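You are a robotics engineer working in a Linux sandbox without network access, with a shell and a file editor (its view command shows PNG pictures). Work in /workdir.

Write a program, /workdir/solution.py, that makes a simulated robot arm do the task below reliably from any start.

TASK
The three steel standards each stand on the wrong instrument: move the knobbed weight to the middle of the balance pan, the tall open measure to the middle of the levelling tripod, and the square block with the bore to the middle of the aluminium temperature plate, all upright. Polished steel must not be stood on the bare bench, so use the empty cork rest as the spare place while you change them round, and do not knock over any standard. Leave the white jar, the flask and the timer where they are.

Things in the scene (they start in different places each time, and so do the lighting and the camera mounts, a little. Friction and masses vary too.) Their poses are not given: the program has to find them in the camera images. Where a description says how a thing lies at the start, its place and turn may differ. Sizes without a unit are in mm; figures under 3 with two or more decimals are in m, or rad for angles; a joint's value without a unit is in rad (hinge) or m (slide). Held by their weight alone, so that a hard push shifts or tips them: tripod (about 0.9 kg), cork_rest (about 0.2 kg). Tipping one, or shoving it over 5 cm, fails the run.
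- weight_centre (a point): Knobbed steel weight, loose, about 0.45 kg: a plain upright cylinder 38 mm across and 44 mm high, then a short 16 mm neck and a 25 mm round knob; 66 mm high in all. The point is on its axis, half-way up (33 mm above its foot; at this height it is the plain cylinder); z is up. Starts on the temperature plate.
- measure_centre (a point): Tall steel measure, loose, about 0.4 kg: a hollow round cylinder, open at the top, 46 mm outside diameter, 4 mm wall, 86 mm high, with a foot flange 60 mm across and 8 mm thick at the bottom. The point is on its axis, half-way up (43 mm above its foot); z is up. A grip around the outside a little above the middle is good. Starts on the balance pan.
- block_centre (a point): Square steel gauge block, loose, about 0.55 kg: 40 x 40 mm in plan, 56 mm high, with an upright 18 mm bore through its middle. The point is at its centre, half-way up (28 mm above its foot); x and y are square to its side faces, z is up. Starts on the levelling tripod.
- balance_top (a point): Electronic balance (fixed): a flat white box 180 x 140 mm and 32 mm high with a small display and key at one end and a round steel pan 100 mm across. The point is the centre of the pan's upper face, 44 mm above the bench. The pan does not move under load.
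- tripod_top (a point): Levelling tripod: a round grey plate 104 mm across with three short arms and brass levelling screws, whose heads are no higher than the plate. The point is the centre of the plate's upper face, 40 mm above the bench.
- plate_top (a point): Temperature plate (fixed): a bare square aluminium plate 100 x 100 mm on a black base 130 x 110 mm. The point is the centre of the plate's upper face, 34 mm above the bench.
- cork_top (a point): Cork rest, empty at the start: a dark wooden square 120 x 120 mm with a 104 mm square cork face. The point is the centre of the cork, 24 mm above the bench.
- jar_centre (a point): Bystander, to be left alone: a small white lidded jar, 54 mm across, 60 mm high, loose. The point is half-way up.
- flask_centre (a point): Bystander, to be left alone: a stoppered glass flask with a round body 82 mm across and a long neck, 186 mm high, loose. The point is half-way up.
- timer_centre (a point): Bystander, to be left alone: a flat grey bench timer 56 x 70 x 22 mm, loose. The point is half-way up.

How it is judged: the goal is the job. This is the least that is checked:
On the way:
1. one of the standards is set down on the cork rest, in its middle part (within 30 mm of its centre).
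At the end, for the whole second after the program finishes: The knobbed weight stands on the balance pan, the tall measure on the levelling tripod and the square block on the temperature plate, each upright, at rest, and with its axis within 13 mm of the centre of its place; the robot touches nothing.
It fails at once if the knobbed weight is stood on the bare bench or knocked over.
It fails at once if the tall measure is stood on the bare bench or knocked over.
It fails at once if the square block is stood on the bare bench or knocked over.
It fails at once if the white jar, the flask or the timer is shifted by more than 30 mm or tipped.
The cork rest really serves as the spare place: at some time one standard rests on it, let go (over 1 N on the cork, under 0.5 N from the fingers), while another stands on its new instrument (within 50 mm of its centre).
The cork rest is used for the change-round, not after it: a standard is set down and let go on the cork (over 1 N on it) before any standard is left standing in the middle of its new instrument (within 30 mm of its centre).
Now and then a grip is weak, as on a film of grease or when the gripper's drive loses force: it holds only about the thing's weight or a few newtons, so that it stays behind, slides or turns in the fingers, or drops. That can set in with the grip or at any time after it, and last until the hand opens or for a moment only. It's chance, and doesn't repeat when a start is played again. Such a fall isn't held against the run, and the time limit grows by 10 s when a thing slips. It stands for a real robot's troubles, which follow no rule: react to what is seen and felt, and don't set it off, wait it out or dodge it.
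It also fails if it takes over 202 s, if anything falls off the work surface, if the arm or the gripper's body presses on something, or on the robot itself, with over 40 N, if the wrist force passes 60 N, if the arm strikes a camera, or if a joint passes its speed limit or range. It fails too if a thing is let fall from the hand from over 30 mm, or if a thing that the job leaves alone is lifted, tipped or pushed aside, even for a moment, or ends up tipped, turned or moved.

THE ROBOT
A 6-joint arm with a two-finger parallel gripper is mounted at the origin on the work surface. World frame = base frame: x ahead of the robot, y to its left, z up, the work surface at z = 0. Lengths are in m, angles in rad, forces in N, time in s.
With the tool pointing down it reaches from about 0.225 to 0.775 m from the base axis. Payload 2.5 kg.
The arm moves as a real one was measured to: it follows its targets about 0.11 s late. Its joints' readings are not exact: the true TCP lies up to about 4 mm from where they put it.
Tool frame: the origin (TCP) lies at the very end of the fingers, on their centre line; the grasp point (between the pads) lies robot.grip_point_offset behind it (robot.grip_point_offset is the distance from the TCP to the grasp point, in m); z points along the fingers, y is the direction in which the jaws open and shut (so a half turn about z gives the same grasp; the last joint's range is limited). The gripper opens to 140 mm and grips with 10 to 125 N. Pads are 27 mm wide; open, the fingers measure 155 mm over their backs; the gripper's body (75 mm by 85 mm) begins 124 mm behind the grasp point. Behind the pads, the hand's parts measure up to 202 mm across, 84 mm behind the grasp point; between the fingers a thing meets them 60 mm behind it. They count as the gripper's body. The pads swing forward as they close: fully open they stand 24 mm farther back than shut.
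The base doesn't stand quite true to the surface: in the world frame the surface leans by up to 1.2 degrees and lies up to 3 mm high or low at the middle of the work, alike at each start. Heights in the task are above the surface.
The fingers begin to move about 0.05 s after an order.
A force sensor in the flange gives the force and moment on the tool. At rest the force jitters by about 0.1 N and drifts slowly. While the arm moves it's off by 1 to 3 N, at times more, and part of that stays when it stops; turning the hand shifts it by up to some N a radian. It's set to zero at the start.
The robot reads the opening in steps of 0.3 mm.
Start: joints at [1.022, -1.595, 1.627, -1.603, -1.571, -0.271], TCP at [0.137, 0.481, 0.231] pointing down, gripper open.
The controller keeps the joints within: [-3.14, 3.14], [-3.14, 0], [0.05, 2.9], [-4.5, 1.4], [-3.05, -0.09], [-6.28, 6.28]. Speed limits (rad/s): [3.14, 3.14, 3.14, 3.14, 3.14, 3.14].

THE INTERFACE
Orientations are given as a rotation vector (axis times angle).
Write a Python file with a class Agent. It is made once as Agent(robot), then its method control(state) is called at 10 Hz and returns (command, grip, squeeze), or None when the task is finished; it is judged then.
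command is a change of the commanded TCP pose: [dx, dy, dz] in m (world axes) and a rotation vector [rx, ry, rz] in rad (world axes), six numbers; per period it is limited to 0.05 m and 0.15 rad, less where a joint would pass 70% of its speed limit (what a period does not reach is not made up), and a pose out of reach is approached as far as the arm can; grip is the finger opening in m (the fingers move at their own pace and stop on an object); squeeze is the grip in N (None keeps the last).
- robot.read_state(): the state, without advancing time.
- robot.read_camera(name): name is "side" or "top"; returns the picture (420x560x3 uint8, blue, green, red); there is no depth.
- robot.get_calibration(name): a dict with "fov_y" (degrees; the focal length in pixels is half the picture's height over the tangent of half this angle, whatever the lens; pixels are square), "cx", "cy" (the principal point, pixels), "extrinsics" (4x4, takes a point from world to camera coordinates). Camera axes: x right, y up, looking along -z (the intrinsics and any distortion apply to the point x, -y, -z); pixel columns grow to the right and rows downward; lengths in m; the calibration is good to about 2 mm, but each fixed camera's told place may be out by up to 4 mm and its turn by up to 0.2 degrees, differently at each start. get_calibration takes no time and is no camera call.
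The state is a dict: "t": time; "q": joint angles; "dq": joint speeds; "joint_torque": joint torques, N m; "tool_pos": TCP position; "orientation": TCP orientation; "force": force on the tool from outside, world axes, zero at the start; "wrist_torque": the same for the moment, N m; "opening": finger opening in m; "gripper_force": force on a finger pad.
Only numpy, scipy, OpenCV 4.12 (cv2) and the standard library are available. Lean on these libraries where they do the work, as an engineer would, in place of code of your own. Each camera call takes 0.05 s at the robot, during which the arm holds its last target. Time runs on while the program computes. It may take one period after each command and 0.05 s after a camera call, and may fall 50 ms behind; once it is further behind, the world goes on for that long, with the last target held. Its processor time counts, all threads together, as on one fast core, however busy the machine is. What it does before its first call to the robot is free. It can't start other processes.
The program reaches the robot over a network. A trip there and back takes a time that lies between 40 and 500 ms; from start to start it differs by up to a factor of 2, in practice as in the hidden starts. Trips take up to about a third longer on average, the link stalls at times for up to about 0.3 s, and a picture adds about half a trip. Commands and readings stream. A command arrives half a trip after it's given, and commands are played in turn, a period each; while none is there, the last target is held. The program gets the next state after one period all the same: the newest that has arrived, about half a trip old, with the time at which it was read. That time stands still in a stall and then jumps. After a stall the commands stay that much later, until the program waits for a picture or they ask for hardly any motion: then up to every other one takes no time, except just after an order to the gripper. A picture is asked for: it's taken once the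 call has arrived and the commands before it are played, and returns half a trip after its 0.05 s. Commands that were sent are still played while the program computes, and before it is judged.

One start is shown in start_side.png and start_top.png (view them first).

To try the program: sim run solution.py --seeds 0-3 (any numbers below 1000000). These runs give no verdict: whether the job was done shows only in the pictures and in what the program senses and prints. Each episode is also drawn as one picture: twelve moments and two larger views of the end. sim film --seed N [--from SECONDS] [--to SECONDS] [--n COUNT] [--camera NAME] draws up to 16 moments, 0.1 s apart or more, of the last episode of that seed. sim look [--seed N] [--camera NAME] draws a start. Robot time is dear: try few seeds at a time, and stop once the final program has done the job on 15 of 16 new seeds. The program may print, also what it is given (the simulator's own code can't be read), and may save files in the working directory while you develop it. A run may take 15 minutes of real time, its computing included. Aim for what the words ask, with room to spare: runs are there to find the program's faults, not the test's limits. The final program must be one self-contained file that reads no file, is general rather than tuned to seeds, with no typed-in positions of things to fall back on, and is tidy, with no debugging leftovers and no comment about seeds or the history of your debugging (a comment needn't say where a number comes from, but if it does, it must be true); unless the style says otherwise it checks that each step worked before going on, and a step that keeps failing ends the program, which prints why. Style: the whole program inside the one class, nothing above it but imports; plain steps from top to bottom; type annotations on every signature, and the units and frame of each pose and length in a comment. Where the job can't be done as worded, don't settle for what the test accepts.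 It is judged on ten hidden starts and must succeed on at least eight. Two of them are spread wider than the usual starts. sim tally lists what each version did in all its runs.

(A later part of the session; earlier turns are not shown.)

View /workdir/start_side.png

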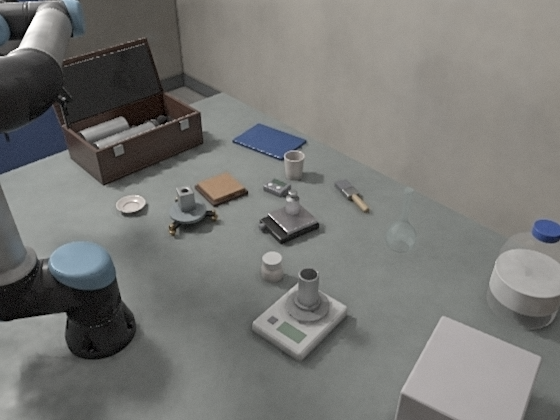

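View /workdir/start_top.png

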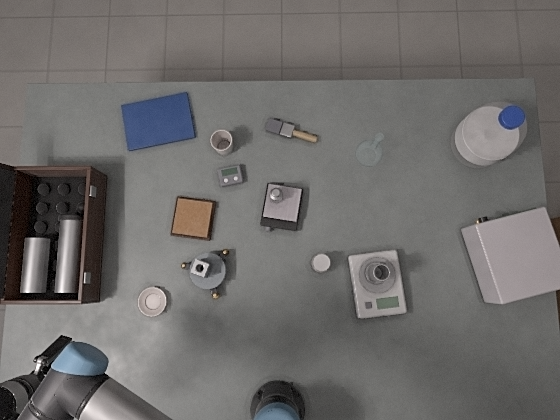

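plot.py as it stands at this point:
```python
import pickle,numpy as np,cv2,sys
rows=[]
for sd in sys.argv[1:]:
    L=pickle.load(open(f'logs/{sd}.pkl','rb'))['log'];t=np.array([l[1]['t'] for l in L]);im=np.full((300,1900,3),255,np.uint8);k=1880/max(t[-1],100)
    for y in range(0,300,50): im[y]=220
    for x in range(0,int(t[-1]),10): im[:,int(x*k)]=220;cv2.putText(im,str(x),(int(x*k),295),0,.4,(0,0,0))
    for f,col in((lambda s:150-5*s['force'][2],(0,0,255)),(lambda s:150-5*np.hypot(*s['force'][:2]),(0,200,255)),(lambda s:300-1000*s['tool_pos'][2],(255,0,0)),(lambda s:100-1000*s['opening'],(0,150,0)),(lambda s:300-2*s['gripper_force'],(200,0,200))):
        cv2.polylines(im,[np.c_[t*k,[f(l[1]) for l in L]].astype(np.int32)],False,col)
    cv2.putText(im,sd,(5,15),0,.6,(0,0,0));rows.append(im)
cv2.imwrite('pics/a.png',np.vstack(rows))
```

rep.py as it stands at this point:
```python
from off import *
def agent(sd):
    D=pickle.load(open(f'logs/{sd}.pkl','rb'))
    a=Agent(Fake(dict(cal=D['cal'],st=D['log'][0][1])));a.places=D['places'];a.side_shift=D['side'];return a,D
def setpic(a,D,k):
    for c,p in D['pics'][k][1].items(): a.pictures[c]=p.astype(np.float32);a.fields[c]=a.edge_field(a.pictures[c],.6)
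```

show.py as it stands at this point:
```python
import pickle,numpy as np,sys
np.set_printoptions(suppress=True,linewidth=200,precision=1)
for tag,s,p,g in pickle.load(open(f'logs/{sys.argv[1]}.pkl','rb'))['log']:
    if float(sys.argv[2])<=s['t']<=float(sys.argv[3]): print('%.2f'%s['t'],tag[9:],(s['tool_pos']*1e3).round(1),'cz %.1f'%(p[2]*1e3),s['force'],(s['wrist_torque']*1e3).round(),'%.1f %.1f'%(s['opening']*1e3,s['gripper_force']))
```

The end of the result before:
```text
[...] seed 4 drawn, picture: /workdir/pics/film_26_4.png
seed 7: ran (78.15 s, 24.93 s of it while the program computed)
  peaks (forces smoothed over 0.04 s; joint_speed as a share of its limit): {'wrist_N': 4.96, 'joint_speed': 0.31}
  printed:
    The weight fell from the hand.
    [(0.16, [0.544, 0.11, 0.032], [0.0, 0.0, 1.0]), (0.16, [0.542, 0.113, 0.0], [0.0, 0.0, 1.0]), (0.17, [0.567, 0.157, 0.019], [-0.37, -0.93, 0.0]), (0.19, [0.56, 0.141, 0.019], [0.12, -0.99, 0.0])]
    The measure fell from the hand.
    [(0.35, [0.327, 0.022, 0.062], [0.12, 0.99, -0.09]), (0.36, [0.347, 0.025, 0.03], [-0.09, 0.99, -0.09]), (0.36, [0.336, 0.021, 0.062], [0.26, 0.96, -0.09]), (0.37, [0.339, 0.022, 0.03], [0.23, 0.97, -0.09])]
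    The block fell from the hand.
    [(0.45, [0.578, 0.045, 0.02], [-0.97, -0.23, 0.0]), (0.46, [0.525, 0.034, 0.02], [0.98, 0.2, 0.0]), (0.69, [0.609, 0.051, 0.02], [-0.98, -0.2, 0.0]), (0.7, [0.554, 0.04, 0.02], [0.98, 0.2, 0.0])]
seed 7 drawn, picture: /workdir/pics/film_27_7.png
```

```bash
cd /workdir; python3 plot.py 4 7; cat > drops.py <<'E'
from rep import *
cols=[]
for sd in sys.argv[1:]:
    a,D=agent(sd)
    for k in range(1,len(D['pics'])):
        th=D['pics'][k+1][2] if k+1<len(D['pics']) else D['things'];setpic(a,D,k)
        for n in a.GOAL:
          if np.allclose(th[n][0],D['pics'][k][2][n][0]): continue
          f,R=th[n];col=[]
          for c in('top','side'):
            sh=a.side_shift*(c=='side');p=a.project(c,f+sh+.03*R[:,2]);im=cv2.resize(cv2.getRectSubPix(a.pictures[c],(80,80),tuple(p)),None,fx=4,fy=4,interpolation=cv2.INTER_CUBIC)
            e=a.outline(n,R.T@a.sight(c,f));e=e[e[:,7]==0]
            for u in (a.project(c,e[:,:3]@R.T+f+sh)-p)*4+159.5: im[int(u[1]),int(u[0])]=(0,0,255)
            col.append(im)
          cols.append(np.vstack(col))
cv2.imwrite('pics/b.png',np.clip(np.hstack(cols),0,255).astype(np.uint8))
E
python3 drops.py 4 7; python3 show.py 4 46 54
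```

View /workdir/pics/b.png

View /workdir/pics/a.png

```text
46.02 set_down/feel_down [ 440.8 -343.1   63.4] cz 61.8 [2.7 4.9 4.2] [ 260. -195.  -46.] 44.4 39.2
46.10 set_down/feel_down [ 440.8 -343.2   63.2] cz 61.6 [2.2 4.8 3.7] [ 277. -182.  -41.] 44.4 39.2
46.23 set_down/feel_down [ 440.8 -343.1   62.9] cz 61.3 [2. 5. 4.] [ 262. -173.  -30.] 44.4 39.2
46.33 set_down/feel_down [ 440.8 -343.1   62.7] cz 61.1 [2.1 4.8 4. ] [ 277. -169.  -42.] 44.4 39.2
46.42 set_down/feel_down [ 440.8 -343.1   62.4] cz 60.8 [2.1 4.9 3.5] [ 262. -163.  -36.] 44.4 39.2
46.52 set_down/feel_down [ 440.8 -343.1   62.2] cz 60.6 [1.9 5.  3.6] [ 253. -162.  -38.] 44.4 39.2
46.62 set_down/feel_down [ 440.8 -343.1   62. ] cz 60.4 [2.2 5.1 3.8] [ 272. -166.  -41.] 44.4 39.2
46.70 set_down/feel_down [ 440.8 -343.1   61.8] cz 60.2 [2.  4.9 4.1] [ 274. -169.  -36.] 44.4 39.2
46.83 set_down/feel_down [ 440.8 -343.1   61.5] cz 59.9 [2.3 5.4 4. ] [ 277. -171.  -44.] 44.4 39.2
46.92 set_down/feel_down [ 440.8 -343.2   61.2] cz 59.6 [2.2 5.3 3.8] [ 279. -168.  -44.] 44.4 39.2
47.02 set_down/feel_down [ 440.8 -343.2   61. ] cz 59.4 [2.6 5.  4.2] [ 266. -182.  -40.] 44.4 39.2
47.12 set_down/feel_down [ 440.8 -343.1   60.8] cz 59.2 [2.2 4.9 4. ] [ 269. -169.  -43.] 44.4 39.2
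47.21 set_down/feel_down [ 440.8 -343.1   60.6] cz 59.0 [2.5 4.7 4.1] [ 260. -162.  -44.] 44.4 39.2
47.27 set_down/feel_down [ 440.8 -343.1   60.4] cz 58.8 [2.5 4.6 3.7] [ 272. -170.  -42.] 44.4 39.2
47.42 set_down/feel_down [ 440.8 -343.1   60. ] cz 58.4 [2.1 4.6 4.5] [ 252. -161.  -37.] 44.4 39.2
47.52 set_down/feel_down [ 440.8 -343.1   59.8] cz 58.2 [2.  4.6 4. ] [ 243. -157.  -27.] 44.4 39.2
47.62 set_down/feel_down [ 440.8 -343.1   59.6] cz 58.0 [2.3 4.6 4.3] [ 245. -155.  -38.] 44.4 39.2
47.73 set_down/feel_down [ 440.8 -343.2   59.4] cz 57.8 [2.  4.3 4.1] [ 255. -158.  -45.] 44.4 39.2
47.83 set_down/feel_down [ 440.8 -343.1   59.2] cz 57.6 [2.3 5.  3.7] [ 270. -164.  -41.] 44.4 39.2
47.92 set_down/feel_down [ 440.8 -343.1   58.8] cz 57.2 [2.3 5.4 4.2] [ 257. -171.  -42.] 44.4 39.2
48.01 set_down/feel_down [ 440.8 -343.2   58.6] cz 57.0 [2.6 4.9 4.1] [ 260. -172.  -48.] 44.4 39.2
48.09 set_down/feel_down [ 440.8 -343.2   58.4] cz 56.8 [2.3 4.9 4.1] [ 269. -168.  -46.] 44.4 39.2
48.20 set_down/feel_down [ 440.8 -343.2   58.2] cz 56.6 [2.1 4.8 3.6] [ 263. -159.  -36.] 44.4 39.2
48.33 set_down/feel_down [ 440.8 -343.2   57.9] cz 56.3 [2.3 5.  3.4] [ 265. -163.  -37.] 44.4 39.2
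48.42 set_down/feel_down [ 440.8 -343.2   57.6] cz 56.0 [2.6 5.  3.8] [ 261. -192.  -41.] 44.4 39.2
48.52 set_down/feel_down [ 440.8 -343.2   57.4] cz 55.8 [2.9 4.9 3.9] [ 262. -176.  -45.] 44.4 39.2
48.60 set_down/feel_down [ 440.8 -343.1   57.2] cz 55.6 [2.8 5.3 4. ] [ 260. -180.  -52.] 44.4 39.2
48.68 set_down/feel_down [ 440.8 -343.2   57.1] cz 55.5 [2.7 5.1 3.7] [ 274. -173.  -46.] 44.4 39.2
48.81 set_down/feel_down [ 440.8 -343.2   56.8] cz 55.2 [2.8 5.2 4.1] [ 270. -171.  -48.] 44.4 39.2
48.91 set_down/feel_down [ 440.8 -343.2   56.5] cz 54.9 [3.  5.3 4. ] [ 271. -180.  -43.] 44.4 39.2
49.02 set_down/feel_down [ 440.8 -343.2   56.2] cz 54.6 [3.1 5.2 3.9] [ 261. -180.  -38.] 44.4 39.2
49.12 set_down/feel_down [ 440.8 -343.2   56. ] cz 54.4 [2.5 5.3 4.3] [ 266. -169.  -46.] 44.4 39.2
49.20 set_down/feel_down [ 440.8 -343.2   55.9] cz 54.3 [3.  5.1 4.1] [ 271. -175.  -45.] 44.4 39.2
49.31 set_down/feel_down [ 440.8 -343.2   55.6] cz 54.0 [2.8 5.2 4.1] [ 267. -164.  -43.] 44.4 39.2
49.42 set_down/feel_down [ 440.8 -343.2   55.3] cz 53.7 [2.9 5.2 4.8] [ 266. -172.  -41.] 44.4 39.2
49.51 set_down/feel_down [ 440.8 -343.2   55. ] cz 53.4 [3.3 5.  4.5] [ 243. -186.  -42.] 44.4 39.2
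49.62 set_down/feel_down [ 440.8 -343.2   54.8] cz 53.2 [3.5 5.1 4.3] [ 263. -193.  -52.] 44.4 39.2
49.73 set_down/feel_down [ 440.8 -343.2   54.6] cz 53.0 [3.2 5.2 4.5] [ 264. -175.  -44.] 44.4 39.2
49.83 set_down/feel_down [ 440.8 -343.2   54.4] cz 52.8 [3.  5.  4.5] [ 263. -179.  -49.] 44.4 39.2
49.92 set_down/feel_down [ 440.8 -343.2   54.1] cz 52.5 [3.  4.9 4.5] [ 255. -177.  -44.] 44.4 39.2
50.02 set_down/feel_down [ 440.8 -343.2   53.8] cz 52.2 [3.  4.9 4.7] [ 248. -185.  -38.] 44.4 39.2
50.12 set_down/feel_down [ 440.8 -343.2   53.6] cz 52.0 [2.9 4.9 4.2] [ 254. -179.  -41.] 44.4 39.2
50.23 set_down/feel_down [ 440.8 -343.2   53.4] cz 51.8 [2.9 4.7 4.4] [ 253. -171.  -44.] 44.4 39.2
50.33 set_down/feel_down [ 440.8 -343.2   53.1] cz 51.5 [2.9 5.  4.3] [ 252. -163.  -42.] 44.4 39.2
50.41 set_down/feel_down [ 440.8 -343.2   52.9] cz 51.3 [2.9 5.  3.9] [ 259. -166.  -42.] 44.4 39.2
50.52 set_down/feel_down [ 440.8 -343.2   52.7] cz 51.1 [3.1 4.9 4.1] [ 255. -179.  -34.] 44.4 39.2
50.58 set_down/feel_down [ 440.8 -343.2   52.5] cz 50.9 [3.1 5.2 3.8] [ 242. -181.  -44.] 44.4 39.2
50.72 set_down/feel_down [ 440.8 -343.2   52.2] cz 50.6 [2.8 5.2 3.8] [ 254. -177.  -37.] 44.4 39.2
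50.82 set_down/feel_down [ 440.8 -343.2   52. ] cz 50.4 [3.  5.2 3.5] [ 242. -183.  -47.] 44.4 39.2
50.92 set_down/feel_down [ 440.8 -343.2   51.7] cz 50.1 [3.1 5.4 3.5] [ 247. -179.  -40.] 44.4 39.2
51.02 set_down/feel_down [ 440.8 -343.2   51.5] cz 49.9 [3.5 4.8 3.3] [ 236. -194.  -49.] 44.4 39.2
51.12 set_down/feel_down [ 440.8 -343.2   51.3] cz 49.7 [3.4 4.9 3.3] [ 243. -191.  -49.] 44.4 39.2
51.21 set_down/feel_down [ 440.8 -343.2   51. ] cz 49.4 [3.2 5.6 4.5] [341. -77. -55.] 44.4 40.0
51.32 set_down/feel_down [ 440.8 -343.2   51. ] cz 49.4 [2.3 6.4 8. ] [662. 221. -78.] 44.4 39.8
51.42 set_down/feel_down [ 440.9 -343.3   50.9] cz 50.9 [ 2.1  7.3 10.8] [794. 386. -89.] 44.4 39.7
51.52 set_down/feel_down/weigh [ 441.  -343.4   50.8] cz 50.9 [ 1.7  7.7 13. ] [901. 469. -98.] 44.4 39.6
51.61 set_down/feel_down/weigh [ 441.1 -343.5   50.8] cz 50.9 [ 1.9  8.1 15. ] [983. 467. -92.] 44.4 39.5
51.73 set_down/feel_down/weigh [ 441.2 -343.6   50.8] cz 50.9 [ 2.3  8.2 17.2] [1036.  445.  -81.] 44.4 39.4
51.81 set_down/feel_down/weigh [ 441.2 -343.6   50.8] cz 50.9 [ 2.8  6.6 14. ] [673. 137. -56.] 44.4 38.8
51.92 set_down/feel_down [ 440.9 -343.3   51. ] cz 50.1 [3.4 4.4 1.4] [ -83. -257.  -25.] 44.4 30.7
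52.02 set_down/feel_down [ 440.7 -343.2   51.1] cz 49.5 [3.8 4.1 0.9] [-102. -259.  -39.] 44.4 30.2
52.10 set_down/feel_down [ 440.7 -343.2   51.1] cz 49.5 [3.7 4.  1.3] [-109. -260.  -30.] 44.4 30.2
52.21 set_down/feel_down [ 440.7 -343.2   51.1] cz 49.5 [3.7 4.  1. ] [-102. -270.  -35.] 44.4 30.2
52.33 set_down/feel_down [ 440.7 -343.2   51. ] cz 49.4 [3.7 5.  3.5] [146. -92. -40.] 44.4 30.9
52.42 set_down/feel_down [ 440.8 -343.3   50.9] cz 50.9 [ 1.8  6.9 11.6] [723. 394. -73.] 44.4 35.8
52.52 set_down/feel_down/weigh [ 441.1 -343.5   50.8] cz 50.9 [ 1.7  8.  16.7] [966. 476. -81.] 44.4 38.9
52.62 set_down/feel_down/weigh [ 441.2 -343.6   50.8] cz 50.9 [ 1.4  7.9 17. ] [991. 491. -88.] 44.4 39.1
52.72 set_down/feel_down/weigh [ 441.2 -343.6   50.8] cz 50.9 [ 1.9  7.8 16.7] [979. 489. -89.] 44.4 39.1
52.82 set_down/feel_down/weigh [ 441.2 -343.6   50.8] cz 50.9 [ 3.1  6.  12.2] [473.  48. -54.] 44.4 38.1
52.92 set_down/feel_down [ 440.8 -343.3   51. ] cz 50.1 [3.7 3.9 1.3] [-104. -257.  -24.] 44.4 30.8
53.02 set_down/feel_down [ 440.7 -343.2   51. ] cz 49.4 [3.3 3.8 0.6] [-131. -257.  -32.] 44.4 30.4
53.12 set_down/feel_down [ 440.7 -343.2   51.1] cz 49.4 [2.9 3.7 1.1] [-123. -249.  -22.] 44.4 30.3
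53.22 set_down/feel_down [ 440.7 -343.2   51.1] cz 49.4 [3.3 3.5 1. ] [-127. -248.  -28.] 44.4 30.3
53.33 set_down/feel_down [ 440.7 -343.2   51. ] cz 49.4 [2.7 4.1 3.9] [121. -76. -46.] 44.4 31.1
53.42 set_down/feel_down [ 440.9 -343.4   50.9] cz 50.9 [ 2.1  6.5 12.3] [724. 435. -79.] 44.4 36.3
53.53 set_down/feel_down/weigh [ 441.1 -343.6   50.8] cz 50.9 [ 1.4  7.8 17.6] [953. 500. -85.] 44.4 39.0
53.62 set_down/feel_down/weigh [ 441.2 -343.6   50.8] cz 50.9 [ 1.8  7.7 17.4] [960. 514. -87.] 44.4 39.1
53.73 set_down/feel_down/weigh [ 441.2 -343.6   50.8] cz 50.9 [ 1.7  7.8 17.5] [967. 511. -75.] 44.4 39.2
53.80 set_down/feel_down/weigh [ 441.2 -343.6   50.8] cz 50.9 [ 2.3  7.2 15.4] [711. 295. -64.] 44.4 38.9
53.92 set_down/feel_down [ 440.9 -343.4   51. ] cz 50.1 [3.4 3.5 2.1] [-132. -265.  -18.] 44.4 30.8
```

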